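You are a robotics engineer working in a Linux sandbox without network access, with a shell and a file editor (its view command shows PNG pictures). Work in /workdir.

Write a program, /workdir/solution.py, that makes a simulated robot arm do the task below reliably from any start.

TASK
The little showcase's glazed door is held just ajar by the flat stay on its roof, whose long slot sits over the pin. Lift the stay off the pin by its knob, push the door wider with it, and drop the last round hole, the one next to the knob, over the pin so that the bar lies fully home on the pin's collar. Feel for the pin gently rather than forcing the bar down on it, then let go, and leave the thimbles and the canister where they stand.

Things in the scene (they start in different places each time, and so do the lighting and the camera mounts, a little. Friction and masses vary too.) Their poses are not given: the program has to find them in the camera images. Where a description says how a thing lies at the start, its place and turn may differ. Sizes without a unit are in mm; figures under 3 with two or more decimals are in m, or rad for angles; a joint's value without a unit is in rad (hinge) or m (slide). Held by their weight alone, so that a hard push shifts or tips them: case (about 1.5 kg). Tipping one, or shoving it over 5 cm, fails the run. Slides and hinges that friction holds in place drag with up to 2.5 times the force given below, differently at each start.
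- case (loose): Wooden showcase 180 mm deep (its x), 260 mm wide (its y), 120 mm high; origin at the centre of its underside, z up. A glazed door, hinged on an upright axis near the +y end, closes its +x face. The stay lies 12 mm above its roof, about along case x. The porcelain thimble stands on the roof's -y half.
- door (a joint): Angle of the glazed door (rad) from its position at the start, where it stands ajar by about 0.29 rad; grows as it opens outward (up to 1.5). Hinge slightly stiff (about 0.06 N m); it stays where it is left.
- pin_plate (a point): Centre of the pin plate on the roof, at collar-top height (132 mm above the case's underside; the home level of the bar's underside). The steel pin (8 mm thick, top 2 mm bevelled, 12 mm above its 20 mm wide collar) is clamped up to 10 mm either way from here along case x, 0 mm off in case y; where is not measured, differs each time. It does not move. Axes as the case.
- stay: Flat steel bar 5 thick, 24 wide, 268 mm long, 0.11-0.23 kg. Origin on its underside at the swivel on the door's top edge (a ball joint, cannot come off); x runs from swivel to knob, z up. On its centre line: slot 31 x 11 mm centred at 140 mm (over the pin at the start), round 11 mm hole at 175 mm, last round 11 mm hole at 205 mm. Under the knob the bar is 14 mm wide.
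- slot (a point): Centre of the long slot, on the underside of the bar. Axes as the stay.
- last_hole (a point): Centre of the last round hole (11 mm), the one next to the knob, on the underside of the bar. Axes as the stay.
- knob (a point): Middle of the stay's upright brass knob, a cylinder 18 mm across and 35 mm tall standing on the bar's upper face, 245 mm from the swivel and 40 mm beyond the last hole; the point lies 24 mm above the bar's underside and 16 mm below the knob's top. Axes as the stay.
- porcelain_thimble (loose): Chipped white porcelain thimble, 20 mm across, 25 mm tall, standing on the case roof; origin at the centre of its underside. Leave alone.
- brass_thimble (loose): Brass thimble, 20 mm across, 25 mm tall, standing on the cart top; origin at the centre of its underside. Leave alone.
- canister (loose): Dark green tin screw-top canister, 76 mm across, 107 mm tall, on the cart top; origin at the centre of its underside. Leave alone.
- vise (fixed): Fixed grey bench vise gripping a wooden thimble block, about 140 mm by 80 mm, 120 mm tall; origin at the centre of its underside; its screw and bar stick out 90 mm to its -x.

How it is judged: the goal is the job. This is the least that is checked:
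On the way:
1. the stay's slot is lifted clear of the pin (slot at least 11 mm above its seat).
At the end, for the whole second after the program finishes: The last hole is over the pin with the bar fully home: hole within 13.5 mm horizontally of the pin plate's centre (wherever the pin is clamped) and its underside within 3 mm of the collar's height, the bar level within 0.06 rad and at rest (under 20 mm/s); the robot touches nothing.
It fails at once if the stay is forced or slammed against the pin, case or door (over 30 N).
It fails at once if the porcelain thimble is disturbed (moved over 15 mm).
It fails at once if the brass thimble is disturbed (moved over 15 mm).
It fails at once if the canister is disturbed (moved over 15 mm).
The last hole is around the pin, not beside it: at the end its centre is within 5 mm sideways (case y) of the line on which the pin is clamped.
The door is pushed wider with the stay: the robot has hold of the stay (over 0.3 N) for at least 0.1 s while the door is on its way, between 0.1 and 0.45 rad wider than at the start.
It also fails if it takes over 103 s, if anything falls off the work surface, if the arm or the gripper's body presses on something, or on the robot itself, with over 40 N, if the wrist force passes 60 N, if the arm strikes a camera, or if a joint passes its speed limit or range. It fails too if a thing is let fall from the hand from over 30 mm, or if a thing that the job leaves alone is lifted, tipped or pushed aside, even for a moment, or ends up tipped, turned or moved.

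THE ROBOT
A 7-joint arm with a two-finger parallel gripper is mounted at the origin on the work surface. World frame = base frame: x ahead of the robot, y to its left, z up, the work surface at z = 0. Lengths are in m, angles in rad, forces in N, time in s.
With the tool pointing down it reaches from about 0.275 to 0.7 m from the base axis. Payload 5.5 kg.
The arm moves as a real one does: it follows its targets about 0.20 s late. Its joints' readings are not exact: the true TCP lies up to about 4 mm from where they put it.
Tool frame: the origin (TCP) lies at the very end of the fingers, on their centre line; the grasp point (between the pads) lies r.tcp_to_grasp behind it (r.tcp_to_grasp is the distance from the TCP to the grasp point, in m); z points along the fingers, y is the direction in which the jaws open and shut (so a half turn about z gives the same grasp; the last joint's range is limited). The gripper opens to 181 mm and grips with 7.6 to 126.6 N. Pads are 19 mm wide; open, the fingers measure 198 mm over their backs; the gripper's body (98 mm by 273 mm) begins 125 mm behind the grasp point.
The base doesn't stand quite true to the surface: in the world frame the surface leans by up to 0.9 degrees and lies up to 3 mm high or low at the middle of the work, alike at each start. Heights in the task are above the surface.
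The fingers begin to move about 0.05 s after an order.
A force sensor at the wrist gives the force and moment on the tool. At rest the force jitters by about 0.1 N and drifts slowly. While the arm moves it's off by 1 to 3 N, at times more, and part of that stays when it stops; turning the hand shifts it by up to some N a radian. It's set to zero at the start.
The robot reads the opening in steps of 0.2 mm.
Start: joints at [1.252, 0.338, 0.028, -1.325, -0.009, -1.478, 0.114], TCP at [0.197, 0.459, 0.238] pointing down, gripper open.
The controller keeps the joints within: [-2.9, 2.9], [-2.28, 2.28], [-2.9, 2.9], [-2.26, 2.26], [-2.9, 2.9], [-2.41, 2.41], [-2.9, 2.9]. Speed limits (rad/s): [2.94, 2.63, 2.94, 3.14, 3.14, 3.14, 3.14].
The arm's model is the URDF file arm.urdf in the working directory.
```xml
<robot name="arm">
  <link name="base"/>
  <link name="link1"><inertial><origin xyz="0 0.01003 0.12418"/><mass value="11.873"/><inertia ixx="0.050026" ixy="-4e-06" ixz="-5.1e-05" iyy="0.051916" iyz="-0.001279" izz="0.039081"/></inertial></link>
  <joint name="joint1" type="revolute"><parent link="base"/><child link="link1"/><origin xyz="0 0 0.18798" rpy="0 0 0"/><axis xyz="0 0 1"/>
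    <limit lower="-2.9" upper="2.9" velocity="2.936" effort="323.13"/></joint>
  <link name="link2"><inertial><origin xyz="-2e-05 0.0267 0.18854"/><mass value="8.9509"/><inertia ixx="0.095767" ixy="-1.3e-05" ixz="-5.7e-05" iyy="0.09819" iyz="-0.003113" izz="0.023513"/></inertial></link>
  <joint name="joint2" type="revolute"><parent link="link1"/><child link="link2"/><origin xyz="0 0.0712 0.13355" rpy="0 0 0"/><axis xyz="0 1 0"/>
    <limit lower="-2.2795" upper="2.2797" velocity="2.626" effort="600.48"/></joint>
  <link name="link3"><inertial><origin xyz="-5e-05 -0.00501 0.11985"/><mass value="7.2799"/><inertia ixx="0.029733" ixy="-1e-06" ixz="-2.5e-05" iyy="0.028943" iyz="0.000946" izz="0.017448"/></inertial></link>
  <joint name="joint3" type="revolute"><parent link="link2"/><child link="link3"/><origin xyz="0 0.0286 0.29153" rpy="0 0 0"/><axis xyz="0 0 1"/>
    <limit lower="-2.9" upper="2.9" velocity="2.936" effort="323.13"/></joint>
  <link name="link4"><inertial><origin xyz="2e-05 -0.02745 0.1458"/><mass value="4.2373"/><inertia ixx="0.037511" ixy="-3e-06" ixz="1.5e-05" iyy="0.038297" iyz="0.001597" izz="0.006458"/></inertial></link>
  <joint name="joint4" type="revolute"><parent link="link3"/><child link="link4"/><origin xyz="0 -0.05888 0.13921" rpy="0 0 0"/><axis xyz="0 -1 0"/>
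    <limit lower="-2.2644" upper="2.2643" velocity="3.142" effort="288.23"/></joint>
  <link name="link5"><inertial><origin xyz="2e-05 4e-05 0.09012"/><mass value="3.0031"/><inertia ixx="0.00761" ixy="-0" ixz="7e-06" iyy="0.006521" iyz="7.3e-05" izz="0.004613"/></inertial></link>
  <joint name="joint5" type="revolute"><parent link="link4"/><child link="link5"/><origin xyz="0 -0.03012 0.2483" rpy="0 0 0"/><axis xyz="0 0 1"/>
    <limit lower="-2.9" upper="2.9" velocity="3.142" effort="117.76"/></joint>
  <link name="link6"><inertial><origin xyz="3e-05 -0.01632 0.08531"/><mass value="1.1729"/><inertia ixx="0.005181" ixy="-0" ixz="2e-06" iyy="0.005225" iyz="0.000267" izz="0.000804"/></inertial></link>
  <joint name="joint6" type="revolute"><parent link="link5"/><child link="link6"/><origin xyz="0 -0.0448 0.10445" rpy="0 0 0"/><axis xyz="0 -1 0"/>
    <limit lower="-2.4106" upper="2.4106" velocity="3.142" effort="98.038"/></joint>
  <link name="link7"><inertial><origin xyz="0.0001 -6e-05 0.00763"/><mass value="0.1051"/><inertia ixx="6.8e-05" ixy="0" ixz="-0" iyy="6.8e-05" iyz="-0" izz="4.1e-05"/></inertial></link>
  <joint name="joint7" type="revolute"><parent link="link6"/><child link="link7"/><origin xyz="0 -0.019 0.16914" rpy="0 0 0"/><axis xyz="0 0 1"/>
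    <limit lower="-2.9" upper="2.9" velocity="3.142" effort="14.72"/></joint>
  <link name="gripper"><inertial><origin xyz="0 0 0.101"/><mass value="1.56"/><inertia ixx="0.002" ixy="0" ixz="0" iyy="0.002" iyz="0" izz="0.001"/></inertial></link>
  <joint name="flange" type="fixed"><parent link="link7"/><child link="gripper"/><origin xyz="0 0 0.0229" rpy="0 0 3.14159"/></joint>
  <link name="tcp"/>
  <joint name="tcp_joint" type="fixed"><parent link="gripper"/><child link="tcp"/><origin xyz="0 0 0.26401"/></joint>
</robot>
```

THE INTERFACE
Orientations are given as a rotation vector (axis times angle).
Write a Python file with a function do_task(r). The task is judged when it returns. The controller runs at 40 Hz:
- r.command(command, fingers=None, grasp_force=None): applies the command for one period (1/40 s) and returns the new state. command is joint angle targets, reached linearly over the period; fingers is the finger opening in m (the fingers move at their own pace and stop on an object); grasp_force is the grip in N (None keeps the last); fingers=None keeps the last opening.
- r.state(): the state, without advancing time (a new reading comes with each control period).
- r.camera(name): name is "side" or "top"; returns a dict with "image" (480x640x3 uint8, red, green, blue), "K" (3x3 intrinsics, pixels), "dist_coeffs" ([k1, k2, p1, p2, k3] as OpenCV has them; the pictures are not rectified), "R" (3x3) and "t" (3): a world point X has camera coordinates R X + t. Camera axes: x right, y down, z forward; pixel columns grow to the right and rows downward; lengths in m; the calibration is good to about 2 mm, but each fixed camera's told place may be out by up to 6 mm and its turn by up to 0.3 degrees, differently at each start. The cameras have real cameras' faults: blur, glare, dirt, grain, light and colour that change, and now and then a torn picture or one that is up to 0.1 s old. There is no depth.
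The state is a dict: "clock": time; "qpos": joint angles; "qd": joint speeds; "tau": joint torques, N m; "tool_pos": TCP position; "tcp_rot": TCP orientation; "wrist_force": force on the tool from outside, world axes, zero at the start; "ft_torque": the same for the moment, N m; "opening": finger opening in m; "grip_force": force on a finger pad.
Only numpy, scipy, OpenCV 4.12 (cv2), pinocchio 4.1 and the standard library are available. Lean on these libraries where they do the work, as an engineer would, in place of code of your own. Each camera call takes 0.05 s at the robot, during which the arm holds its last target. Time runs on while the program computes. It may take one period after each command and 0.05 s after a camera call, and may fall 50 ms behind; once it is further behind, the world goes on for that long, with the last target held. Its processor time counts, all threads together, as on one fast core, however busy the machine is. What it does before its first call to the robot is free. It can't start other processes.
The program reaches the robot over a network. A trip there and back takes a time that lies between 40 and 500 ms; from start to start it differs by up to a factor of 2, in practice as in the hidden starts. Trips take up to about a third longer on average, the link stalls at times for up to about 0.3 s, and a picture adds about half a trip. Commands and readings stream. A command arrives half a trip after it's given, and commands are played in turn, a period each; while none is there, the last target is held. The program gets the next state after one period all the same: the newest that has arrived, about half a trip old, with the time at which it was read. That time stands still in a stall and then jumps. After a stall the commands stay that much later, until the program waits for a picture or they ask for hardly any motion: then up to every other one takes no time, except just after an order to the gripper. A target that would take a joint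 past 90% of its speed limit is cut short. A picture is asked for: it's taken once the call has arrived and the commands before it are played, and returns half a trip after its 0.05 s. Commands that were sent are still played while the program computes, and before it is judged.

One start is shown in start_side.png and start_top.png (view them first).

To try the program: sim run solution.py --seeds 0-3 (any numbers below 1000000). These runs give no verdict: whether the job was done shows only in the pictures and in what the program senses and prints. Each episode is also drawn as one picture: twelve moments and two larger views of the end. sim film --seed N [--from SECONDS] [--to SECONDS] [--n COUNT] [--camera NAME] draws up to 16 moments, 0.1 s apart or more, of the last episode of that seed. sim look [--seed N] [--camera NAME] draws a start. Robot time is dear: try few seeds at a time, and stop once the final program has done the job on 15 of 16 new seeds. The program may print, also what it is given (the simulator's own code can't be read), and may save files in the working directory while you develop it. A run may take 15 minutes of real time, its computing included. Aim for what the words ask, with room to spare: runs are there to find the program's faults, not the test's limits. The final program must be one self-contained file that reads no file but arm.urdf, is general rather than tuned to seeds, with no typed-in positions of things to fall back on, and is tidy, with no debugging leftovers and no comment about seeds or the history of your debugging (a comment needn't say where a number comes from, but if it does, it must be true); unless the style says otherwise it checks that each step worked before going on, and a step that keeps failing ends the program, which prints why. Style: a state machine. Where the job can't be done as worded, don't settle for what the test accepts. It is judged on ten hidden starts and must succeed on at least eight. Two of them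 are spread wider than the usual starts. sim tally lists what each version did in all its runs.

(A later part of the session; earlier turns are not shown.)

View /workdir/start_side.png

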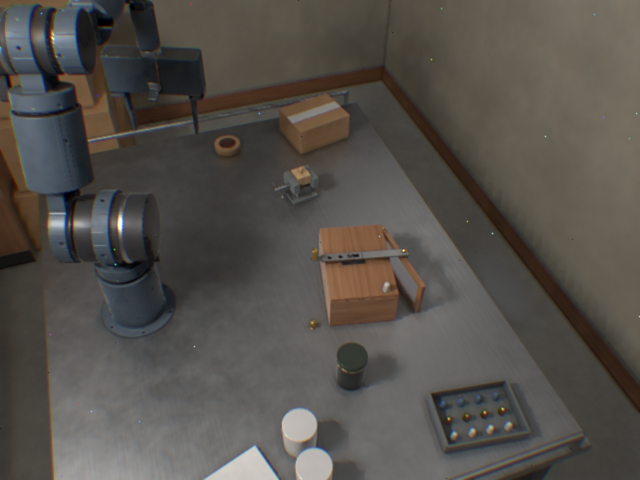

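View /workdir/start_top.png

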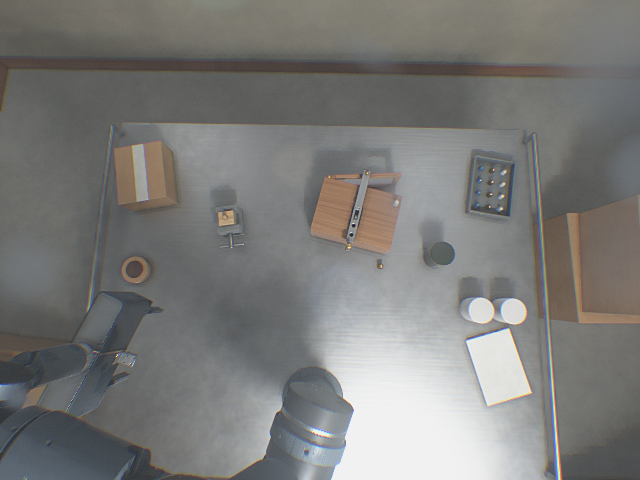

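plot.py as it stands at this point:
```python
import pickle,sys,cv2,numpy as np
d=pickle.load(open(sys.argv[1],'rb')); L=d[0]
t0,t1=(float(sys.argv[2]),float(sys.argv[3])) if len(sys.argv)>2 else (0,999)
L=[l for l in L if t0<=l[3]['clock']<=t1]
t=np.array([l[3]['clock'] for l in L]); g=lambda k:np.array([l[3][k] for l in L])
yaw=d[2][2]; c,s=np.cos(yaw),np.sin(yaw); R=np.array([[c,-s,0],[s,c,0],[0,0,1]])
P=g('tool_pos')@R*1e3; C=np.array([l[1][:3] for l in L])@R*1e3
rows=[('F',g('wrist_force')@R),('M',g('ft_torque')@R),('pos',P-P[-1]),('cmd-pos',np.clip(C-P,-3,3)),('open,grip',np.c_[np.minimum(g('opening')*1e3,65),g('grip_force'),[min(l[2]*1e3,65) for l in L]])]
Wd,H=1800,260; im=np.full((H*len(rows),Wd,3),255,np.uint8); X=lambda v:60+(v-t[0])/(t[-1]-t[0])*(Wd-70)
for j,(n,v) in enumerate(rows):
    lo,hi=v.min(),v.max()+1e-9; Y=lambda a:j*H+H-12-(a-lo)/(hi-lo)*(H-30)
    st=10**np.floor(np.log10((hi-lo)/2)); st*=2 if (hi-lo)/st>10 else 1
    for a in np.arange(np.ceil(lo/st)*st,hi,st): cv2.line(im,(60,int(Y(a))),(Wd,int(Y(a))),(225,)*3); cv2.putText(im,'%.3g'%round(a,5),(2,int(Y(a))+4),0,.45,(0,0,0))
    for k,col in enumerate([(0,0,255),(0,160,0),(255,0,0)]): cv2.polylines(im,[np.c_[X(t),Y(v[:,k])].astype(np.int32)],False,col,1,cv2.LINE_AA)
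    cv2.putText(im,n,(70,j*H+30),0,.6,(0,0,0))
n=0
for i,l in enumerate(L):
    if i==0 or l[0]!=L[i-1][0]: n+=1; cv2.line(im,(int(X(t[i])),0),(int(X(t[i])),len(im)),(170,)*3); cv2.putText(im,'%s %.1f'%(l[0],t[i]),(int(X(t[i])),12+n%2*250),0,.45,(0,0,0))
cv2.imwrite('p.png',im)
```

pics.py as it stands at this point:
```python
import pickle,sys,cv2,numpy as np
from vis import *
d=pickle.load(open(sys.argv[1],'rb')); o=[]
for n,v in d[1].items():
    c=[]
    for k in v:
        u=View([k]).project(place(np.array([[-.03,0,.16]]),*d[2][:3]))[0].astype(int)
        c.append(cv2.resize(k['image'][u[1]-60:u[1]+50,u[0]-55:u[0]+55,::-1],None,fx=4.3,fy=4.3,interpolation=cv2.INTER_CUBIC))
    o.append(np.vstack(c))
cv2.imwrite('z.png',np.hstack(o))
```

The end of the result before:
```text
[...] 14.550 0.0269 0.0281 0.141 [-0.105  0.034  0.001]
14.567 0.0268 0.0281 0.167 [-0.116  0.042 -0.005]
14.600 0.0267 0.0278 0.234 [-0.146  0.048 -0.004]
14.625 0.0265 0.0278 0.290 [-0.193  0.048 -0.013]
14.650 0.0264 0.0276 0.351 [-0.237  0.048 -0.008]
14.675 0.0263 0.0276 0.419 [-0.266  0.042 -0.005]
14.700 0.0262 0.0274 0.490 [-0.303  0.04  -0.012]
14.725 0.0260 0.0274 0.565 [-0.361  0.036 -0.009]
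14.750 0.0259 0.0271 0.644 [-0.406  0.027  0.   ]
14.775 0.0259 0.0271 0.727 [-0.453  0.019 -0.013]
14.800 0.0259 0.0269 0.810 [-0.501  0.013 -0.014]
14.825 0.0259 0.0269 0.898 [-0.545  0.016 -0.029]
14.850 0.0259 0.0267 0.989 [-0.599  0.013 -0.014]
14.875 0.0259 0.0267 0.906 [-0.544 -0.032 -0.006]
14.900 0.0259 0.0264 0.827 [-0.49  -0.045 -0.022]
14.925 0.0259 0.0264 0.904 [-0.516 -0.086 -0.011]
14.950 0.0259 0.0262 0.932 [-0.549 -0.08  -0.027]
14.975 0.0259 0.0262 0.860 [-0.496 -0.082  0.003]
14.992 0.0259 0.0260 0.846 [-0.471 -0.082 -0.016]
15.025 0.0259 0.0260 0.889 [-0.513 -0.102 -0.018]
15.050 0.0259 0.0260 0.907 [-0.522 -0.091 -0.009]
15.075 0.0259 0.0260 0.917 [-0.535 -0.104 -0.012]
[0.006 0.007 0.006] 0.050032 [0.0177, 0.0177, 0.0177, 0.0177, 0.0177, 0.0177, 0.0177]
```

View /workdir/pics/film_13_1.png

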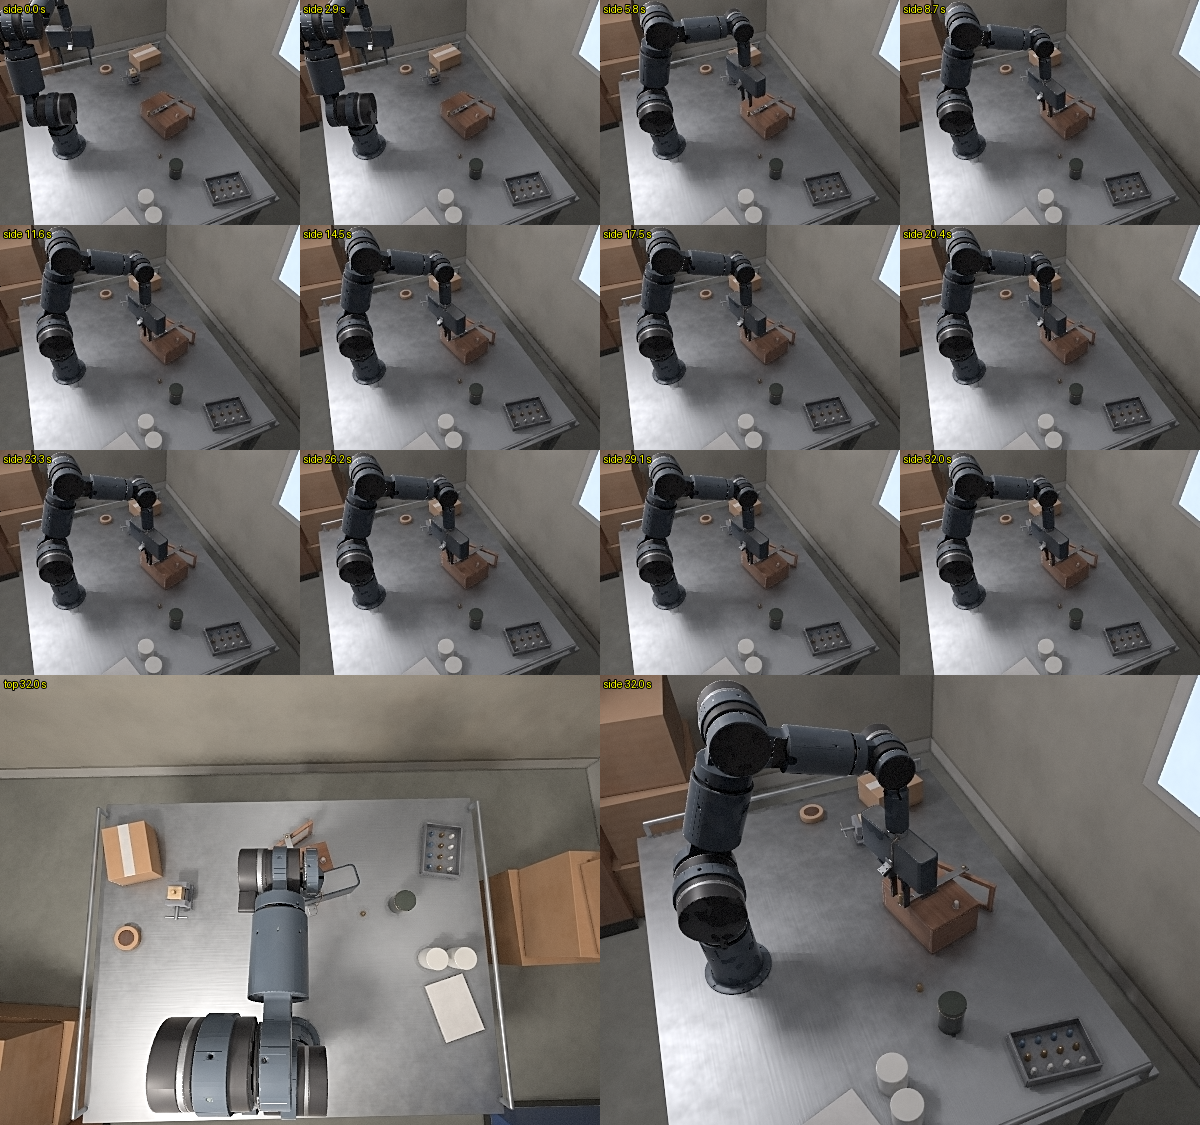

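```bash
cd /workdir; cat > solution.py <<'E'
"""Move the showcase's stay from its slot to its last hole.

The cameras place the case to about a centimetre; the rest is done by touch.
The fingers find the knob, the end of the slot finds the pin, and the last hole
is then a known distance along the bar.  Units are m, rad, N and s.
"""
from collections import Counter, deque

import cv2
import numpy as np
import pinocchio as pin
from scipy.spatial.transform import Rotation

cv2.setNumThreads(1)

# The showcase, in its own frame.
CASE_HALF_X, CASE_HALF_Y, ROOF_Z = 0.090, 0.130, 0.120
HINGE = np.array([0.0935, 0.115])
SWIVEL_RADIUS = 0.120
DOOR_LENGTH = 0.232
DOOR_AJAR = 0.29
PLATE_X = -0.012
PIN_RANGE, PIN_RADIUS, PIN_HEIGHT = 0.010, 0.004, 0.012

# The stay: heights above the surface, and distances from the swivel.
BAR_Z, BAR_TOP, KNOB_TOP = 0.132, 0.137, 0.172
SLOT_AT, MID_HOLE_AT, LAST_HOLE_AT, KNOB_AT = 0.140, 0.175, 0.205, 0.245
SLOT_HALF, HOLE_RADIUS, KNOB_RADIUS = 0.0155, 0.0055, 0.009
SLOT_END_AT = SLOT_AT + SLOT_HALF - PIN_RADIUS  # the pin's centre, against the slot's knob end

# The hand.
PERIOD = 0.025
SENSOR_TO_KNOB = 0.255
HOVER_Z, FEEL_Z, GRASP_Z = 0.225, 0.153, 0.145
OPEN = 0.060
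GRIP = 10.0

# Heights of the knob above its home level.
SLIDE_LIFT = 0.004  # off the collar, the pin still in the slot
CARRY_LIFT = 0.031  # the whole slot clear of the pin
PIN_TOP_LIFT = PIN_HEIGHT * KNOB_AT / LAST_HOLE_AT

TIME_LIMIT = 103.0


class Failure(Exception):
    """The job cannot go on; the message says why."""


# ---------------------------------------------------------------- geometry

def heading(angle):
    return np.array([np.cos(angle), np.sin(angle)])


def place(points, x, y, yaw):
    """Points of a frame that stands at (x, y), turned by yaw."""
    c, s = np.cos(yaw), np.sin(yaw)
    return np.asarray(points) @ np.array([[c, s, 0], [-s, c, 0], [0, 0, 1]]) + [x, y, 0]


def swivel_at(door):
    return HINGE + SWIVEL_RADIUS * heading(door - np.pi / 2)


def linkage(point, reach):
    """Door angle and stay angle that put the bar over `point`, `reach` from the swivel."""
    span = point - HINGE
    gap = np.linalg.norm(span)
    at_hinge = np.arccos((gap ** 2 + SWIVEL_RADIUS ** 2 - reach ** 2) / (2 * gap * SWIVEL_RADIUS))
    door = np.arctan2(span[1], span[0]) + at_hinge + np.pi / 2
    dx, dy = swivel_at(door) - point
    return door, np.arctan2(dy, dx)


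def along_stay(door, stay, distance):
    return swivel_at(door) - distance * heading(stay)


# ---------------------------------------------------------------- vision
# A layout is (case x, case y, case yaw, door angle, stay angle from case x).

def box(xs, ys, zs):
    return np.array([[x, y, z] for x in xs for y in ys for z in zs])


def cylinder(x, radius, zs):
    return np.array([[x + radius * np.cos(a), radius * np.sin(a), z]
                     for a in np.arange(10) * np.pi / 5 for z in zs])


WALL, END, ROOF, FRAME, PLATE, BAR, HOLE, BRASS = KINDS = range(1, 9)
CASE_XS, CASE_YS = [-CASE_HALF_X, CASE_HALF_X], [-CASE_HALF_Y, CASE_HALF_Y]
DOOR_PARTS = [
    (FRAME, box([0, DOOR_LENGTH], [-0.006, 0.006], [ROOF_Z - 0.014, ROOF_Z])),
    (FRAME, box([DOOR_LENGTH - 0.014, DOOR_LENGTH], [-0.006, 0.006], [0.004, ROOF_Z]))]
CASE_PARTS = [
    (WALL, box(CASE_XS, CASE_YS, [0, ROOF_Z])),
    (END, box(CASE_XS, CASE_YS[:1], [0, ROOF_Z])),
    (ROOF, box(CASE_XS, CASE_YS, [ROOF_Z])),
    (PLATE, box([PLATE_X - 0.031, PLATE_X + 0.031], [-0.016, 0.016], [ROOF_Z, ROOF_Z + 0.003]))]
STAY_PARTS = [
    (BAR, box([-0.010, 0.228], [-0.012, 0.012], [BAR_Z, BAR_TOP])),
    (HOLE, box([SLOT_AT - SLOT_HALF, SLOT_AT + SLOT_HALF], [-HOLE_RADIUS, HOLE_RADIUS], [BAR_TOP])),
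    (HOLE, cylinder(MID_HOLE_AT, HOLE_RADIUS, [BAR_TOP])),
    (HOLE, cylinder(LAST_HOLE_AT, HOLE_RADIUS, [BAR_TOP])),
    (BRASS, cylinder(0, 0.005, [BAR_TOP, BAR_TOP + 0.006])),
    (BRASS, cylinder(KNOB_AT, KNOB_RADIUS, [BAR_TOP, KNOB_TOP]))]


def model_parts(door, stay):
    """Convex parts of the showcase in the case frame, in drawing order."""
    return ([(kind, place(p, *HINGE, door - np.pi / 2)) for kind, p in DOOR_PARTS] + CASE_PARTS
            + [(kind, place(p, *swivel_at(door), stay + np.pi)) for kind, p in STAY_PARTS])


def edges(image, blur):
    """Band-passed image: free of both grain and slow changes of light."""
    return (cv2.GaussianBlur(image, (0, 0), blur) - cv2.blur(image, (9, 9))).ravel()


class View:
    """One camera's view; the median of several pictures removes torn ones."""

    def __init__(self, shots):
        self.K, self.distortion, R, self.t = (np.array(shots[0][key], float)
                                              for key in ("K", "dist_coeffs", "R", "t"))
        self.rvec = cv2.Rodrigues(R)[0]
        image = np.median([shot["image"] for shot in shots], axis=0).astype(np.float32) + 8
        red, green, blue = cv2.split(image)
        total = red + green + blue
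        self.channels = [(red - blue) / total, (2 * green - red - blue) / total, 0.06 * np.log(total)]
        self.warmth = np.clip(self.channels[0] - np.median(self.channels[0]), 0, 0.1)

    def project(self, points):
        pixels = cv2.projectPoints(points.reshape(-1, 3), self.rvec, self.t, self.K, self.distortion)[0]
        return pixels.reshape(points.shape[:-1] + (2,))

    def find_roof(self):
        """Rough (x, y, yaw) of the wooden roof with the bar across it, door away from the robot."""
        cell, half = 0.005, 40
        x, y = np.meshgrid(np.arange(0.1, 1.0, cell), np.arange(-0.55, 0.55, cell))
        pixels = self.project(np.dstack([x, y, np.full_like(x, ROOF_Z)])).astype(np.float32)
        plan = cv2.remap(self.warmth, pixels, None, cv2.INTER_LINEAR)
        u, v = np.meshgrid(*[np.arange(-half, half + 1) * cell] * 2)
        matches = []
        for yaw in np.arange(-1.3, 1.3, 0.04):
            a, b = u * np.cos(yaw) + v * np.sin(yaw), v * np.cos(yaw) - u * np.sin(yaw)
            roof = (abs(a) < CASE_HALF_X) & (abs(b) < CASE_HALF_Y) & (abs(b) > 0.012)
            match = cv2.matchTemplate(plan, roof.astype(np.float32), cv2.TM_CCOEFF_NORMED)
            _, score, _, (col, row) = cv2.minMaxLoc(match)
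            matches.append((score, x[0, col + half], y[row + half, 0], yaw))
        return max(matches)[1:]

    def window(self, layout, margin):
        """Corner, size and slice of the part of the picture around the showcase."""
        corners = np.vstack([p for _, p in model_parts(*layout[3:])])
        outline = self.project(place(corners, *layout[:3])).astype(int)
        low = np.maximum(outline.min(axis=0) - margin, 0)
        high = np.minimum(outline.max(axis=0) + margin + 1, self.warmth.shape[::-1])
        return low, tuple(int(n) for n in high - low), np.s_[low[1]:high[1], low[0]:high[0]]

    def render(self, layout, low, size):
        """For each kind of part, how much of each pixel of a window it covers."""
        fine, bits = 4, 4
        canvas = np.zeros((size[1] * fine, size[0] * fine), np.uint8)
        kinds, parts = zip(*model_parts(*layout[3:]))
        pixels = self.project(place(np.vstack(parts), *layout[:3]))
        pixels = np.rint(((pixels - low + 0.5) * fine - 0.5) * 2 ** bits).astype(np.int32)
        for kind, corners in zip(kinds, np.split(pixels, np.cumsum([len(p) for p in parts]))):
            cv2.fillConvexPoly(canvas, cv2.convexHull(corners), kind, shift=bits)
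        return {kind: cv2.resize(cv2.compare(canvas, kind, cv2.CMP_EQ), size,
                                 interpolation=cv2.INTER_AREA).astype(np.float32) for kind in KINDS}

    def align(self, layout):
        """The layout, shifted so that its wood lies over the wood in the picture."""
        low, size, _ = self.window(layout, 5)
        layers = self.render(layout, low, size)
        wood = sum(layers[kind] for kind in (WALL, END, ROOF, FRAME, BRASS))
        search_low, _, area = self.window(layout, 20)
        match = cv2.matchTemplate(self.warmth[area], wood, cv2.TM_CCOEFF_NORMED)
        shift = cv2.minMaxLoc(match)[3] + search_low - low
        axes = self.project(np.array([[0, 0, 0], [0.01, 0, 0], [0, 0.01, 0]]) + [*layout[:2], ROOF_Z])
        return np.array([*(layout[:2] + 0.01 * np.linalg.solve((axes[1:] - axes[0]).T, shift)), *layout[2:]])

    def fit(self, guess):
        """The layout whose drawing best matches the picture, and the share of it explained."""
        layout = self.align(np.array(guess, float))
        low, size, area = self.window(layout, 7)
        seen = np.array([edges(channel[area], 0.7) for channel in self.channels])
        seen /= np.linalg.norm(seen)

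        def misfit(trial):
            drawn = np.array([edges(layer, 1.0) for layer in self.render(trial, low, size).values()])
            colours = np.linalg.lstsq(drawn @ drawn.T, drawn @ seen.T, rcond=None)[0]
            return (seen - colours.T @ drawn).ravel()

        # Gauss-Newton, with differences wide enough to bridge the drawing's pixel steps.
        steps = np.diag([0.001, 0.001, 0.008, 0.01, 0.006])
        for _ in range(7):
            slopes = np.array([(misfit(layout + s) - misfit(layout - s)) / 2 for s in steps])
            change = np.linalg.lstsq(slopes @ slopes.T, -slopes @ misfit(layout), rcond=None)[0]
            layout += np.clip(change, -4, 4) @ steps
            if abs(change).max() < 0.15:
                break
        return layout, 1 - np.sum(misfit(layout) ** 2)


# ---------------------------------------------------------------- the arm
# A hand pose is (x, y, z, yaw, pitch) with the fingers down and the jaws across the yaw.

def hand_axes(pose):
    return Rotation.from_euler("ZY", pose[3:]).as_matrix()


class Arm:
    MOVING_JOINTS = [0, 1, 3, 4, 5, 6]  # the third joint stays put, keeping the elbow up

    def __init__(self, robot):
        self.model = pin.buildModelFromUrdf("arm.urdf")
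        self.data = self.model.createData()
        self.tcp = self.model.getFrameId("tcp")
        self.robot = robot
        self.state = robot.state()
        self.joints = np.array(self.state["qpos"])
        ahead = Rotation.from_rotvec(self.state["tcp_rot"]).apply([1, 0, 0])
        self.pose = np.array([*self.state["tool_pos"], np.arctan2(ahead[1], ahead[0]), 0.0])
        self.wrenches = deque(maxlen=12)
        self.zero = np.zeros(6)

    def solve(self, pose):
        goal = pin.SE3(hand_axes(pose) @ np.diag([1.0, -1.0, -1.0]), np.array(pose[:3]))
        joints = self.joints.copy()
        for _ in range(20):
            pin.framesForwardKinematics(self.model, self.data, joints)
            error = pin.log6(self.data.oMf[self.tcp].actInv(goal)).vector
            if np.linalg.norm(error) < 1e-6 and np.all(abs(joints) < self.model.upperPositionLimit - 0.02):
                return joints
            jacobian = pin.computeFrameJacobian(self.model, self.data, joints, self.tcp)
            joints[self.MOVING_JOINTS] += np.linalg.solve(jacobian[:, self.MOVING_JOINTS], error)
        raise Failure(f"the hand cannot reach {np.round(pose, 3)}")

    def step(self, pose=None, fingers=None):
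        if pose is not None:
            self.joints, self.pose = self.solve(pose), np.array(pose)
        self.state = self.robot.command(self.joints, fingers, None if fingers is None else GRIP)
        self.wrenches.append(np.concatenate([self.state["wrist_force"], self.state["ft_torque"]]))

    def hold(self, seconds, fingers=None):
        self.step(fingers=fingers)
        for _ in range(round(seconds / PERIOD)):
            self.step()

    def settle(self):
        """Wait until fresh readings show the hand at rest on its target."""
        still = 0
        for _ in range(round(1.5 / PERIOD)):
            clock = self.state["clock"]
            self.step()
            there = np.linalg.norm(self.state["tool_pos"] - self.pose[:3]) < 0.0005
            still = still + (self.state["clock"] > clock) if there and abs(self.state["qd"]).max() < 0.01 else 0
            if still >= self.wrenches.maxlen:
                return

    def follow(self, start, goal, seconds, to_pose=np.array, stop=None, ramp=0.5):
        """Go from start to goal, speeding up and slowing down over `ramp` of the time each.

        Returns the point reached and whether `stop` cut the move short.
        """
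        count = max(round(seconds / PERIOD), 2)
        times = (np.arange(count) + 0.5) / count
        speeds = np.sin(np.pi / 2 * np.minimum(np.minimum(times, 1 - times) / ramp, 1)) ** 2
        for share in np.cumsum(speeds) / speeds.sum():
            point = start + share * (goal - start)
            self.step(to_pose(point))
            if stop and stop():
                return point, True
        return goal, False

    def move(self, goal, seconds, stop=None):
        return self.follow(self.pose, np.array(goal), seconds, stop=stop)[1]

    def tare(self):
        self.zero = np.mean(self.wrenches, axis=0)

    def force(self, samples=5):
        """Force on the fingers: ahead, left, up.  The moment gives the first two with less noise."""
        wrench = np.median(list(self.wrenches)[-samples:], axis=0) - self.zero
        force, moment = wrench.reshape(2, 3) @ hand_axes(self.pose)
        return np.array([-moment[1] / SENSOR_TO_KNOB, moment[0] / SENSOR_TO_KNOB, force[2]])

    def view(self, camera):
        return View([self.robot.camera(camera) for _ in range(3)])


# ---------------------------------------------------------------- the job

class Job:
    """A state machine: each state does one step, checks it and returns the next state.

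    While the knob is held, the bar's posture is (x, y, reach, lift): the point of the
    bar `reach` from the swivel is over (x, y) of the case, and the knob is `lift` above home.
    """

    MAX_TRIES = {"lower": 14, "carry": 16}
    # Where else to feel for the pin, along and across the case, from the place first tried.
    SEARCH = 0.001 * np.array([(4, 0), (-4, 0), (0, 4), (0, -4), (8, 0), (-8, 0), (12, 0), (-12, 0), (16, 0)])

    def __init__(self, robot):
        self.arm = Arm(robot)
        self.parked = self.arm.pose.copy()
        self.tries = Counter()
        self.seen = None      # layout as the top camera saw it
        self.case = None      # (x, y, yaw) of the case, as the arm finds it
        self.door = self.stay = None
        self.posture = None
        self.pin = None       # where the slot's end met the pin, in the case frame
        self.aim = None       # where the last hole is to be lowered
        self.misses = 0

    def run(self):
        state = self.look
        try:
            while state:
                name = state.__name__
                self.tries[name] += 1
                if self.tries[name] > self.MAX_TRIES.get(name, 3):
                    raise Failure(f"step '{name}' keeps failing")
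                if self.arm.state["clock"] > TIME_LIMIT - 10 and name not in ("release", "inspect"):
                    raise Failure(f"no time left for step '{name}'")
                self.say(name)
                state = state()
        except Failure as failure:
            self.say(f"FAILED: {failure}")
            self.give_up()

    def say(self, text):
        print(f"{self.arm.state['clock']:5.1f} s  {text}")

    # -- helpers

    def at_knob(self, z, turn=0.0):
        knob = along_stay(self.door, self.stay, KNOB_AT)
        return np.array([*place([*knob, z], *self.case), self.case[2] + self.stay + turn, 0.0])

    def hand_pose(self, posture):
        """The hand pose that goes with a posture: the hand turns and tilts with the bar."""
        x, y, reach, lift = posture
        pitch = np.arcsin(lift / KNOB_AT)
        cos, sin, above = np.cos(pitch), np.sin(pitch), GRASP_Z - BAR_Z
        door, stay = linkage(np.array([x, y]), reach * cos)
        tips = [*along_stay(door, stay, KNOB_AT * cos - above * sin), BAR_Z + lift + above * cos]
        return np.array([*place(tips, *self.case), self.case[2] + stay, pitch])

    def guide(self, goal, speed, stop=None, ramp=0.15):
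        """Move the held bar to a posture; True if `stop` cut the move short."""
        goal = np.array(goal)
        distance = np.linalg.norm((self.hand_pose(goal) - self.hand_pose(self.posture))[:3])
        seconds = max(distance / speed + ramp, 2 * ramp)
        self.posture, stopped = self.arm.follow(self.posture, goal, seconds, self.hand_pose, stop, ramp / seconds)
        return stopped

    def raise_to(self, lift, speed, stop=None, ramp=0.15):
        return self.guide([*self.posture[:3], lift], speed, stop, ramp)

    def holding(self):
        return abs(self.arm.state["opening"] - 2 * KNOB_RADIUS) < 0.002 and self.arm.state["grip_force"] > GRIP / 2

    def require_hold(self):
        if not self.holding():
            raise Failure("the knob slipped from the fingers")

    def descend(self, pose):
        """Bring the open fingers down beside the knob; False if they land on something."""
        self.arm.tare()
        blocked = self.arm.move(pose, 0.5 + 20 * abs(self.arm.pose[2] - pose[2]), lambda: self.arm.force()[2] > 6)
        if not blocked:
            self.arm.settle()
        return not blocked and self.arm.state["grip_force"] < 0.03

    def touch_knob(self):
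        """Close the fingers until one brushes the knob, and move the case estimate to match."""
        arm = self.arm
        arm.tare()
        for opening in np.arange(OPEN, KNOB_RADIUS, -0.008 * PERIOD):
            arm.step(fingers=opening)
            if arm.state["grip_force"] > 0.03:
                break
        else:
            arm.hold(0.6, OPEN)
            return False
        offset = max(arm.state["opening"] / 2 - KNOB_RADIUS, 0)
        arm.hold(0.1, OPEN)
        offset *= np.sign(arm.force()[1])
        arm.hold(0.4)
        self.case[:2] += offset * hand_axes(arm.pose)[:2, 1]
        self.say(f"  knob is {1000 * offset:+.1f} mm from the middle of the jaws")
        return True

    def back_off(self):
        """Rise clear of the knob with open fingers."""
        self.arm.hold(0.6, OPEN)
        self.arm.move([*self.arm.pose[:2], HOVER_Z, *self.arm.pose[3:]], 1.5)

    def start_over(self, reason):
        self.say(f"  {reason}")
        self.back_off()
        self.arm.move(self.parked, 3.0)
        self.arm.settle()
        return self.look

    def give_up(self):
        """Set the bar down, if it is held, before letting go."""
        if self.posture is not None and self.holding():
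            self.raise_to(-0.002, 0.006, lambda: self.arm.force()[2] > 3)
        if self.arm.pose[2] < HOVER_Z - 0.01:
            self.back_off()

    # -- states

    def look(self):
        top, side = self.arm.view("top"), self.arm.view("side")
        self.seen, score = top.fit([*top.find_roof(), DOOR_AJAR, 0.0])
        if score < 0.2:
            self.say(f"  no showcase in the top view (match {score:.2f})")
            return self.look
        layout = self.seen.copy()
        other, other_score = side.fit(self.seen)
        if other_score > 0.3 and np.all(abs(other - layout)[:3] < [0.03, 0.03, 0.03]):
            layout[:3] += 0.3 * (other - layout)[:3]
        self.case, self.door, self.stay = layout[:3], layout[3], layout[4]
        self.say(f"  case at {np.round(self.case, 3)}, door {self.door:.3f}, stay {self.stay:.3f},"
                 f" match {score:.2f} and {other_score:.2f}")
        slot = along_stay(self.door, self.stay, SLOT_AT)
        if abs(slot[0] - PLATE_X) > 2 * SLOT_HALF - PIN_RADIUS or abs(slot[1]) > HOLE_RADIUS:
            self.say("  the slot is not over the pin")
            return self.look
        self.stay = np.arcsin(swivel_at(self.door)[1] / SLOT_AT)  # the pin holds the slot on the case's x axis
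        return self.feel_along

    def feel_along(self):
        """Find the knob along the bar, with the jaws turned that way."""
        x, y, _, yaw, _ = self.at_knob(HOVER_Z)
        turn = np.copysign(np.pi / 2, np.arctan2(y, x) - yaw + 0.3)
        self.arm.step(fingers=OPEN)
        self.arm.move(self.at_knob(HOVER_Z, turn), 3.2)
        self.arm.settle()
        if not self.descend(self.at_knob(FEEL_Z, turn)) or not self.touch_knob():
            return self.start_over("the knob is not between the fingers")
        return self.feel_across

    def feel_across(self):
        """Turn the jaws across the bar and find the knob that way."""
        self.arm.move(self.at_knob(FEEL_Z), 2.0)
        if not self.descend(self.at_knob(GRASP_Z)) or not self.touch_knob():
            return self.start_over("the knob is not between the fingers")
        return self.grasp

    def grasp(self):
        arm = self.arm
        arm.move(self.at_knob(GRASP_Z), 1.0)
        arm.settle()
        arm.tare()
        arm.hold(0.6, 2 * KNOB_RADIUS + 0.003)
        for opening in np.arange(2 * KNOB_RADIUS + 0.003, 2 * KNOB_RADIUS - 0.002, -0.010 * PERIOD):
            arm.step(fingers=opening)
        arm.hold(0.8, 0.0)
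        if not self.holding():
            return self.start_over("the fingers did not close on the knob")
        self.posture = np.array([*along_stay(self.door, self.stay, SLOT_END_AT), SLOT_END_AT, 0.0])
        return self.find_pin

    def find_pin(self):
        """Slide the bar towards the door until the end of the slot meets the pin."""
        arm = self.arm
        self.raise_to(SLIDE_LIFT, 0.005)
        arm.settle()
        drags = []

        def met_pin():
            drags.append(-arm.force(3)[0])
            door_drag = np.median(drags[-70:-20]) if len(drags) > 80 else np.inf
            return drags[-1] > min(2.2, max(door_drag, 0) + 0.8)

        if not self.guide([PLATE_X + PIN_RANGE + 0.005, 0, SLOT_END_AT, SLIDE_LIFT], 0.002, met_pin):
            raise Failure("the end of the slot never met the pin")
        arm.settle()
        self.pin = np.array([self.posture[0] - 0.0005, 0.0])
        self.aim = self.pin.copy()
        self.say(f"  pin is {1000 * (self.pin[0] - PLATE_X):+.1f} mm from the middle of its plate,"
                 f" felt with {-arm.force()[0]:.1f} N")
        self.guide([*self.pin, SLOT_END_AT - 0.004, SLIDE_LIFT], 0.004)
        return self.lift

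    def lift(self):
        if self.raise_to(CARRY_LIFT, 0.015, lambda: self.arm.force(9)[2] < -7, ramp=0.6):
            self.say("  the bar sticks on the pin")
            self.raise_to(SLIDE_LIFT, 0.005)
            return self.lift
        self.arm.settle()
        self.require_hold()
        return self.push_door

    def push_door(self):
        blocked = self.guide([*self.aim, LAST_HOLE_AT, self.posture[3]], 0.015,
                             lambda: np.linalg.norm(self.arm.force(9)[:2]) > 4, ramp=0.6)
        self.require_hold()
        if blocked:
            self.say("  the bar meets something; lifting it higher")
            self.guide(self.posture + [0, 0, -0.004, 0.004], 0.005)
            return self.push_door
        self.raise_to(PIN_TOP_LIFT + 0.004, 0.010, ramp=0.4)
        self.arm.settle()
        return self.lower

    def lower(self):
        """Lower the hole over the pin, creeping where the pin's top and its collar are due."""
        arm = self.arm
        arm.tare()

        def touched():
            _, left, up = arm.force()
            return up > 2.0 or abs(left) > 1.5

        stages = [(PIN_TOP_LIFT - 0.005, 0.002), (0.003, 0.004), (-0.004, 0.0015)]
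        touch = any(self.raise_to(lift, speed, touched) for lift, speed in stages if lift < self.posture[3])
        arm.settle()
        self.require_hold()
        force, lift = arm.force(12), self.posture[3]
        self.say(f"  stopped {1000 * lift:.1f} mm above home with force {np.round(force, 1)} N")
        if not touch:
            raise Failure("the bar went down past the collar without touching it")
        if lift < 0.003 and force[2] > 1.0:
            return self.release
        if np.linalg.norm(force[:2]) > 1.0:
            # The pin's bevel pushes the bar towards where the hole belongs.
            push = place([*force[:2], 0], 0, 0, arm.pose[3] - self.case[2])[:2]
            self.aim += 0.0015 * push / np.linalg.norm(push)
        elif force[2] > 1.0:
            if self.misses == len(self.SEARCH):
                raise Failure("the hole does not find the pin")
            self.aim = self.pin + self.SEARCH[self.misses]
            self.misses += 1
        return self.carry

    def carry(self):
        """Ease the bar off the pin and move the hole to the next place to try."""
        self.raise_to(self.posture[3] + 0.003, 0.005)
        self.guide([*self.aim, *self.posture[2:]], 0.005)
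        self.arm.settle()
        return self.lower

    def release(self):
        self.arm.hold(0.5, 2 * KNOB_RADIUS + 0.006)
        self.back_off()
        self.posture = None
        self.arm.move(self.parked, 3.0)
        return self.inspect

    def inspect(self):
        """With the arm out of the way, check that the hole has stayed over the pin."""
        layout, score = self.arm.view("top").fit([*self.seen[:3], *linkage(self.aim, LAST_HOLE_AT)])
        error = along_stay(*layout[3:], LAST_HOLE_AT) - self.aim
        self.say(f"  hole seen {np.round(1000 * error, 1)} mm from where it was set down, door {layout[3]:.2f},"
                 f" case moved {1000 * np.linalg.norm(layout[:2] - self.seen[:2]):.1f} mm"
                 f" and {layout[2] - self.seen[2]:+.3f} rad, match {score:.2f}")
        if score < 0.2 or np.linalg.norm(error) > 0.006:
            return self.inspect
        self.say("done: the last hole is home on the pin")
        return None


def do_task(r):
    Job(r).run()
E
cat > devtail.py <<'E'

import pickle
def do_task(r):
    log=[]; pics={}; tag=['']; fing=[.18]
    job=Job(r); arm=job.arm
    st=arm.step; sy=job.say; cam=r.camera
    def step(pose=None,fingers=None):
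        st(pose,fingers)
        if fingers is not None: fing[0]=fingers
        log.append((tag[0],arm.pose.copy(),fing[0],arm.state))
    def say(t):
        if t[0]!=' ': tag[0]=t[:12]
        sy(t)
    arm.step=step; job.say=say
    ins=job.inspect
    def inspect():
        n=ins(); pics['end']=[cam('top'),cam('side')]; return n
    job.inspect=inspect
    try: job.run()
    finally:
        n='data/log_%d.pkl'%round(job.seen[0]*1e4+job.seen[1]*1e4); print(n)
        pickle.dump((log,pics,job.seen,job.seen),open(n,'wb')); pickle.dump((log,pics,job.seen,job.seen),open('log.pkl','wb'))
E
cat solution.py devtail.py > dev.py; sim run dev.py --seeds 1; python plot.py log.pkl 15 99; python pics.py log.pkl
```

View /workdir/p.png

```text
seed 1: ran (65.73 s, 1.48 s of it while the program computed)
  peaks (forces smoothed over 0.04 s; joint_speed as a share of its limit): {'wrist_N': 10.11, 'joint_speed': 0.48}
  printed:
      0.0 s  look
      0.0 s    case at [ 0.602 -0.031  0.268], door 0.288, stay 0.001, match 0.69 and 0.65
      0.0 s  feel_along
     14.4 s    knob is +4.7 mm from the middle of the jaws
     14.4 s  feel_across
     21.9 s    knob is -7.9 mm from the middle of the jaws
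     21.9 s  grasp
     25.5 s  find_pin
     35.1 s    pin is +1.8 mm from the middle of its plate, felt with 3.3 N
     36.4 s  lift
     39.4 s  push_door
     46.1 s  lower
     57.0 s    stopped -1.4 mm above home with force [-2.1  1.7 10.4] N
     57.0 s  release
     62.7 s  inspect
     62.7 s    hole seen [-1.2 -0.8] mm from where it was set down, door 0.92, case moved 0.8 mm and -0.000 rad, match 0.54
     62.7 s  done: the last hole is home on the pin
    data/log_5769.pkl
seed 1 drawn, picture: /workdir/pics/film_14_1.png
1 run
```

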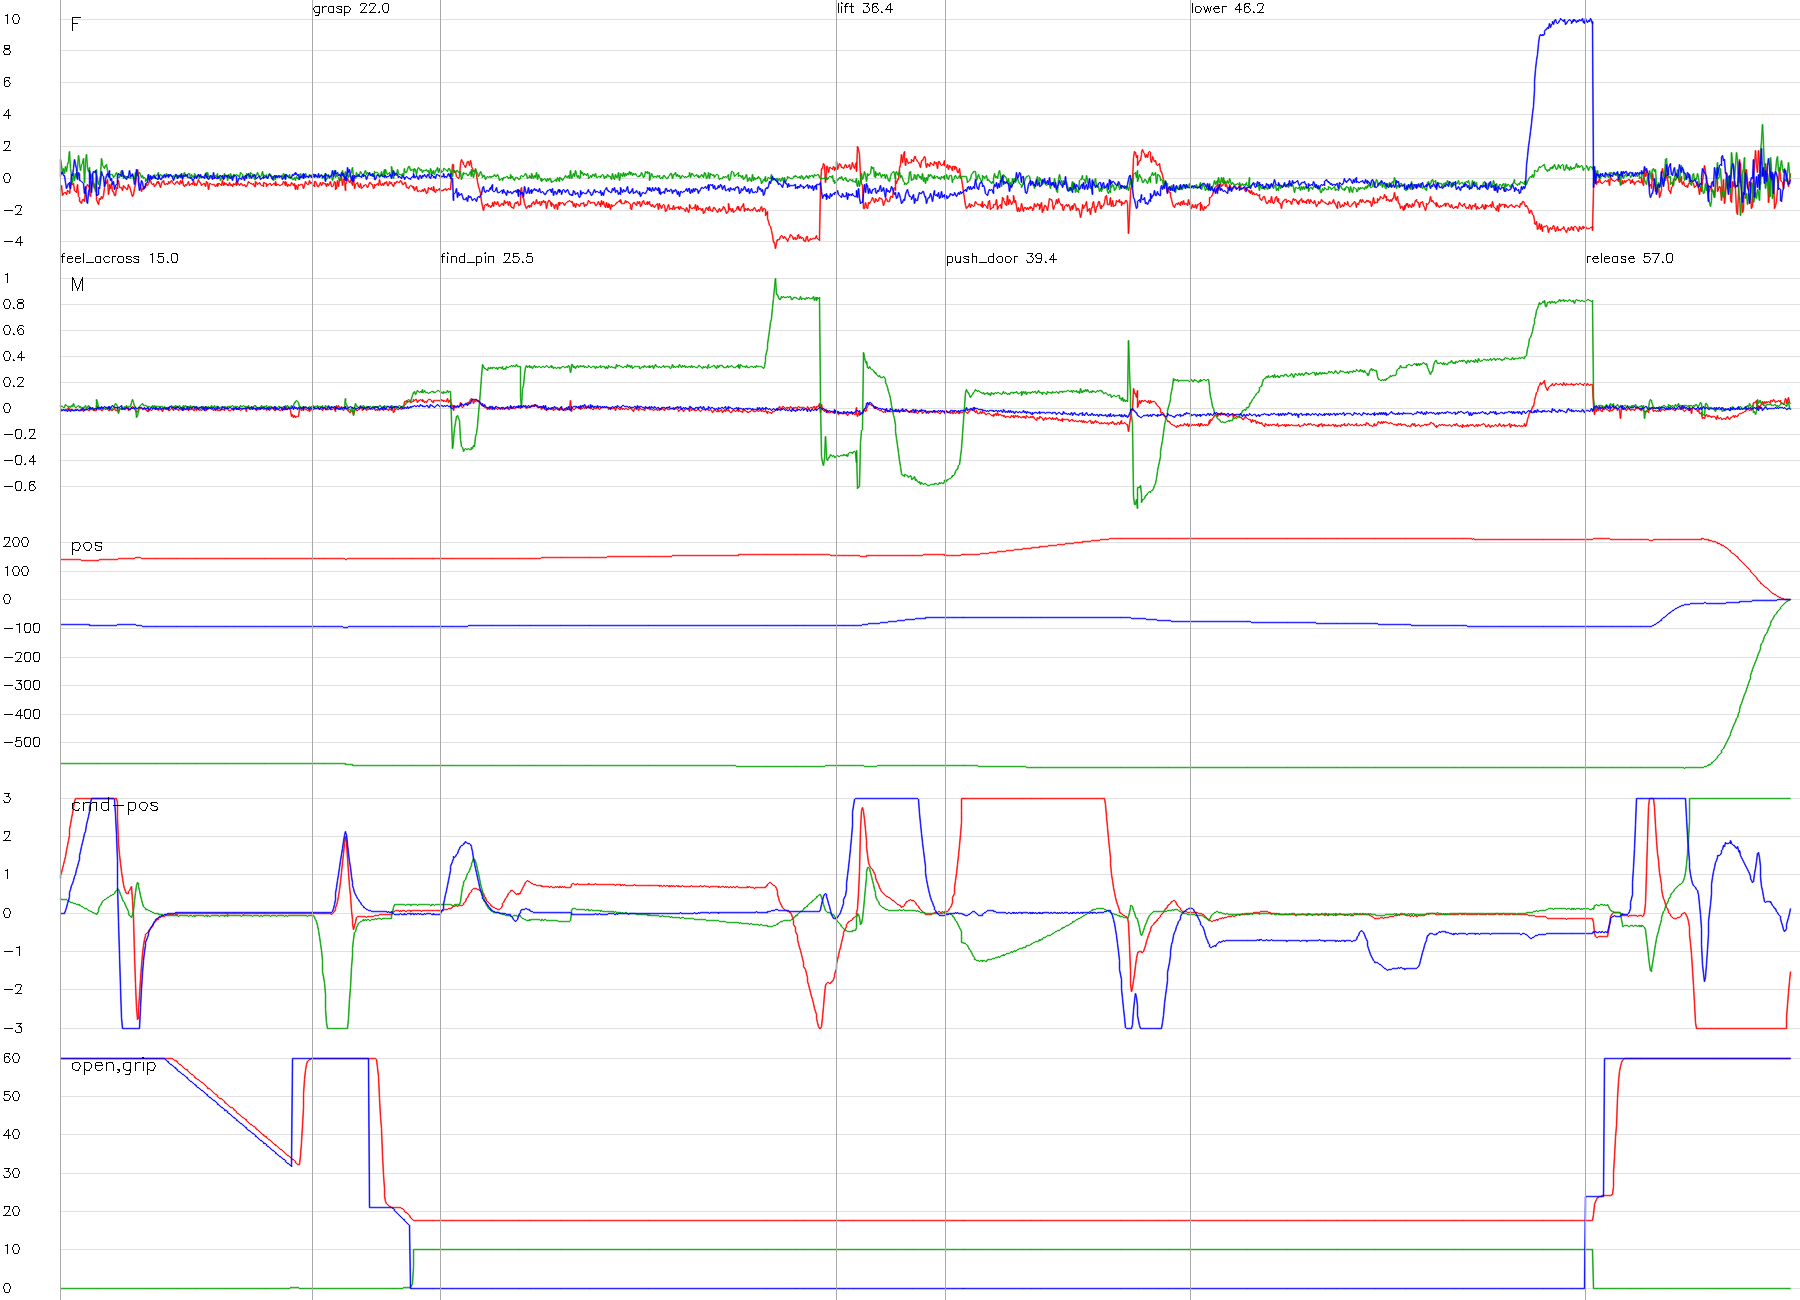

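```bash
cd /workdir; python - <<'E'
s=open('solution.py').read()
def rep(a,b):
    global s
    assert s.count(a)==1,a
    s=s.replace(a,b)
rep('''        Returns the point reached and whether `stop` cut the move short.
''','''        If `stop` fires, the target falls back to where the lagging hand was at that moment,
        and `felt` keeps the force that followed.  Returns the point reached and whether it fired.
''')
rep('''        for share in np.cumsum(speeds) / speeds.sum():
            point = start + share * (goal - start)
            self.step(to_pose(point))
            if stop and stop():
                return point, True
        return goal, False
''','''        points = start + np.outer(np.cumsum(speeds) / speeds.sum(), goal - start)
        targets = []
        for point in points:
            self.step(to_pose(point))
            targets.append(self.pose[:3])
            if stop and stop():
                reached = points[np.argmin(np.linalg.norm(targets - self.state["tool_pos"], axis=1))]
                for share in (0.25, 0.5, 0.75, 1, 1, 1, 1):
                    self.step(to_pose(point + share * (reached - point)))
                self.felt = self.force(7)
                return reached, True
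        return goal, False
''')
rep('''        self.zero = np.zeros(6)
''','''        self.zero = np.zeros(6)
        self.felt = np.zeros(3)
''')
rep('''        self.wrenches.append(np.concatenate([self.state["wrist_force"], self.state["ft_torque"]]))
''','''        fingers_axis = Rotation.from_rotvec(self.state["tcp_rot"]).apply([0, 0, 1])
        own_moment = np.cross(HAND_CENTRE * fingers_axis, [0, 0, -HAND_WEIGHT])
        self.wrenches.append(np.concatenate([self.state["wrist_force"], self.state["ft_torque"] - own_moment]))
''')
rep('''SENSOR_TO_KNOB = 0.255
''','''HAND_WEIGHT, HAND_CENTRE = 15.3, 0.101
SENSOR_TO_KNOB = 0.255
''')
rep('''        return View([self.robot.camera(camera) for _ in range(3)])
''','''        shots = [self.robot.camera(camera) for _ in range(3)]
        self.step()
        return View(shots)
''')
a=s.index('        drags = []'); b=s.index('        self.guide([*self.pin, SLOT_END_AT - 0.004')
s=s[:a]+'''        drags = []

        def limit():
            """A little above the door's own drag, and below what shifts the case."""
            door_drag = np.median(drags[-70:-20]) if len(drags) > 80 else np.inf
            return min(2.0, max(door_drag, 0.3) + 0.7)

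        def met_pin():
            drags.append(-arm.force(3)[0])
            return drags[-1] > limit()

        for _ in range(5):
            if not self.guide([PLATE_X + PIN_RANGE + 0.005, 0, SLOT_END_AT, SLIDE_LIFT], 0.002, met_pin):
                raise Failure("the end of the slot never met the pin")
            if -arm.felt[0] > limit() - 0.2:
                break
        else:
            raise Failure("the slot's end gives no steady touch")
        self.pin = self.posture[:2].copy()
        self.aim = self.pin.copy()
        self.say(f"  pin is {1000 * (self.pin[0] - PLATE_X):+.1f} mm from the middle of its plate,"
                 f" felt with {-arm.felt[0]:.1f} N")
'''+s[b:]
a=s.index('        def touched():'); b=s.index('        if np.linalg.norm(force[:2]) > 1.0:')
s=s[:a]+'''        def touched():
            _, left, up = arm.force(3)
            return up > 1.5 or abs(left) > 1.2

        stages = [(PIN_TOP_LIFT - 0.005, 0.002), (0.002, 0.004), (-0.004, 0.0012)]
        if not any(self.raise_to(lift, speed, touched) for lift, speed in stages if lift < self.posture[3]):
            raise Failure("the bar went down past the collar without touching it")
        self.require_hold()
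        force, lift = arm.felt, self.posture[3]
        self.say(f"  touch {1000 * lift:.1f} mm above home, force {np.round(force, 1)} N")
        if lift < 0.003 and force[2] > 1.0:
            return self.release
'''+s[b:]
open('solution.py','w').write(s)
d=open('devtail.py').read()
d=d.replace("    ins=job.inspect","""    rel=job.release
    def release():
        if PROBE:
            tag[0]='probe'; job.raise_to(.003,.003); arm.settle(); arm.tare(); p0=job.posture.copy(); out=[]
            u=heading(linkage(job.aim,LAST_HOLE_AT)[1]); v=np.array([-u[1],u[0]])
            for d,f in ((v,lambda:arm.force(3)[1]<-.6),(-v,lambda:arm.force(3)[1]>.6),(u,lambda:arm.force(3)[0]+z<-2.1),(-u,lambda:arm.force(3)[0]+z>2.1)):
                z=-(arm.zero[3:]@hand_axes(arm.pose))[1]/SENSOR_TO_KNOB
                job.guide([*(p0[:2]+.005*d),*p0[2:]],.0015,f); out.append(1e3*(job.posture-p0)[:2]@d); job.guide(p0,.004)
            print('PLAY left right fwd back',np.round(out,1)); job.raise_to(0.,.003)
        return rel()
    job.release=release
    pd=job.push_door
    def push_door():
        if job.tries['push_door']==1: job.pin+=ERR; job.aim+=ERR
        return pd()
    job.push_door=push_door
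    ins=job.inspect""")
open('devtail.py','w').write(d)
E
(cat solution.py; echo "PROBE=True; ERR=np.zeros(2)"; cat devtail.py) > dev.py; sim run dev.py --seeds 2-5 | grep -v ' s  [a-z_]*$'
```

```text
seed 2: ran (74.25 s, 1.04 s of it while the program computed)
  peaks (forces smoothed over 0.04 s; joint_speed as a share of its limit): {'wrist_N': 8.36, 'joint_speed': 0.48}
  printed:
      1.9 s    case at [ 0.535  0.061 -0.247], door 0.290, stay -0.003, match 0.56 and 0.35
     14.8 s    knob is +3.9 mm from the middle of the jaws
     22.9 s    knob is -6.5 mm from the middle of the jaws
     32.3 s    pin is -5.4 mm from the middle of its plate, felt with 1.8 N
     52.7 s    touch -0.5 mm above home, force [-1.2  0.2  4.3] N
    PLAY left right fwd back [1.3 1.8 1.3 1.5]
     71.9 s    hole seen [ 0.9 -0.9] mm from where it was set down, door 0.87, case moved 0.9 mm and -0.006 rad, match 0.49
     71.9 s  done: the last hole is home on the pin
    data/log_5942.pkl
seed 3: ran (81.78 s, 1.58 s of it while the program computed)
  peaks (forces smoothed over 0.04 s; joint_speed as a share of its limit): {'wrist_N': 8.53, 'joint_speed': 0.48}
  printed:
      1.6 s    case at [0.571 0.015 0.053], door 0.286, stay -0.005, match 0.60 and 0.23
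     15.1 s    knob is -1.1 mm from the middle of the jaws
     24.0 s    knob is +2.0 mm from the middle of the jaws
     39.3 s    pin is +4.5 mm from the middle of its plate, felt with 3.5 N
     60.1 s    touch -1.2 mm above home, force [-1.   0.5  3.7] N
    PLAY left right fwd back [0.8 2.2 1.4 1.6]
     79.5 s    hole seen [0.1 1.5] mm from where it was set down, door 0.97, case moved 0.3 mm and -0.004 rad, match 0.55
     79.5 s  done: the last hole is home on the pin
    data/log_5856.pkl
seed 4: ran (81.73 s, 1.12 s of it while the program computed)
  peaks (forces smoothed over 0.04 s; joint_speed as a share of its limit): {'wrist_N': 5.79, 'joint_speed': 0.48}
  printed:
      1.5 s    case at [ 0.576  0.006 -0.255], door 0.285, stay 0.002, match 0.70 and 0.55
     13.0 s    knob is -7.4 mm from the middle of the jaws
     22.1 s    knob is -1.6 mm from the middle of the jaws
     39.4 s    pin is +7.9 mm from the middle of its plate, felt with 3.2 N
     59.9 s    touch -0.8 mm above home, force [-1.  -0.3  3.7] N
    PLAY left right fwd back [2.2 1.  1.9 0.9]
     79.5 s    hole seen [-1.5 -1.6] mm from where it was set down, door 0.98, case moved 0.5 mm and -0.001 rad, match 0.61
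     79.5 s  done: the last hole is home on the pin
    data/log_5815.pkl
seed 5: ran (72.25 s, 1.44 s of it while the program computed)
  peaks (forces smoothed over 0.04 s; joint_speed as a share of its limit): {'wrist_N': 6.05, 'joint_speed': 0.48}
  printed:
      1.4 s    case at [ 0.522  0.099 -0.135], door 0.287, stay -0.003, match 0.61 and 0.52
     14.0 s    knob is -3.2 mm from the middle of the jaws
     22.6 s    knob is -3.6 mm from the middle of the jaws
     30.3 s    pin is -8.6 mm from the middle of its plate, felt with 2.9 N
     50.6 s    touch -0.7 mm above home, force [-1.3  0.2  4. ] N
    PLAY left right fwd back [1.9 1.4 1.4 1.9]
     69.8 s    hole seen [-0.8 -1.3] mm from where it was set down, door 0.81, case moved 0.3 mm and -0.001 rad, match 0.56
     69.8 s  done: the last hole is home on the pin
    data/log_6180.pkl
seed 2 drawn, picture: /workdir/pics/film_18_2.png
seed 3 drawn, picture: /workdir/pics/film_18_3.png
seed 4 drawn, picture: /workdir/pics/film_18_4.png
seed 5 drawn, picture: /workdir/pics/film_18_5.png
4 run
```

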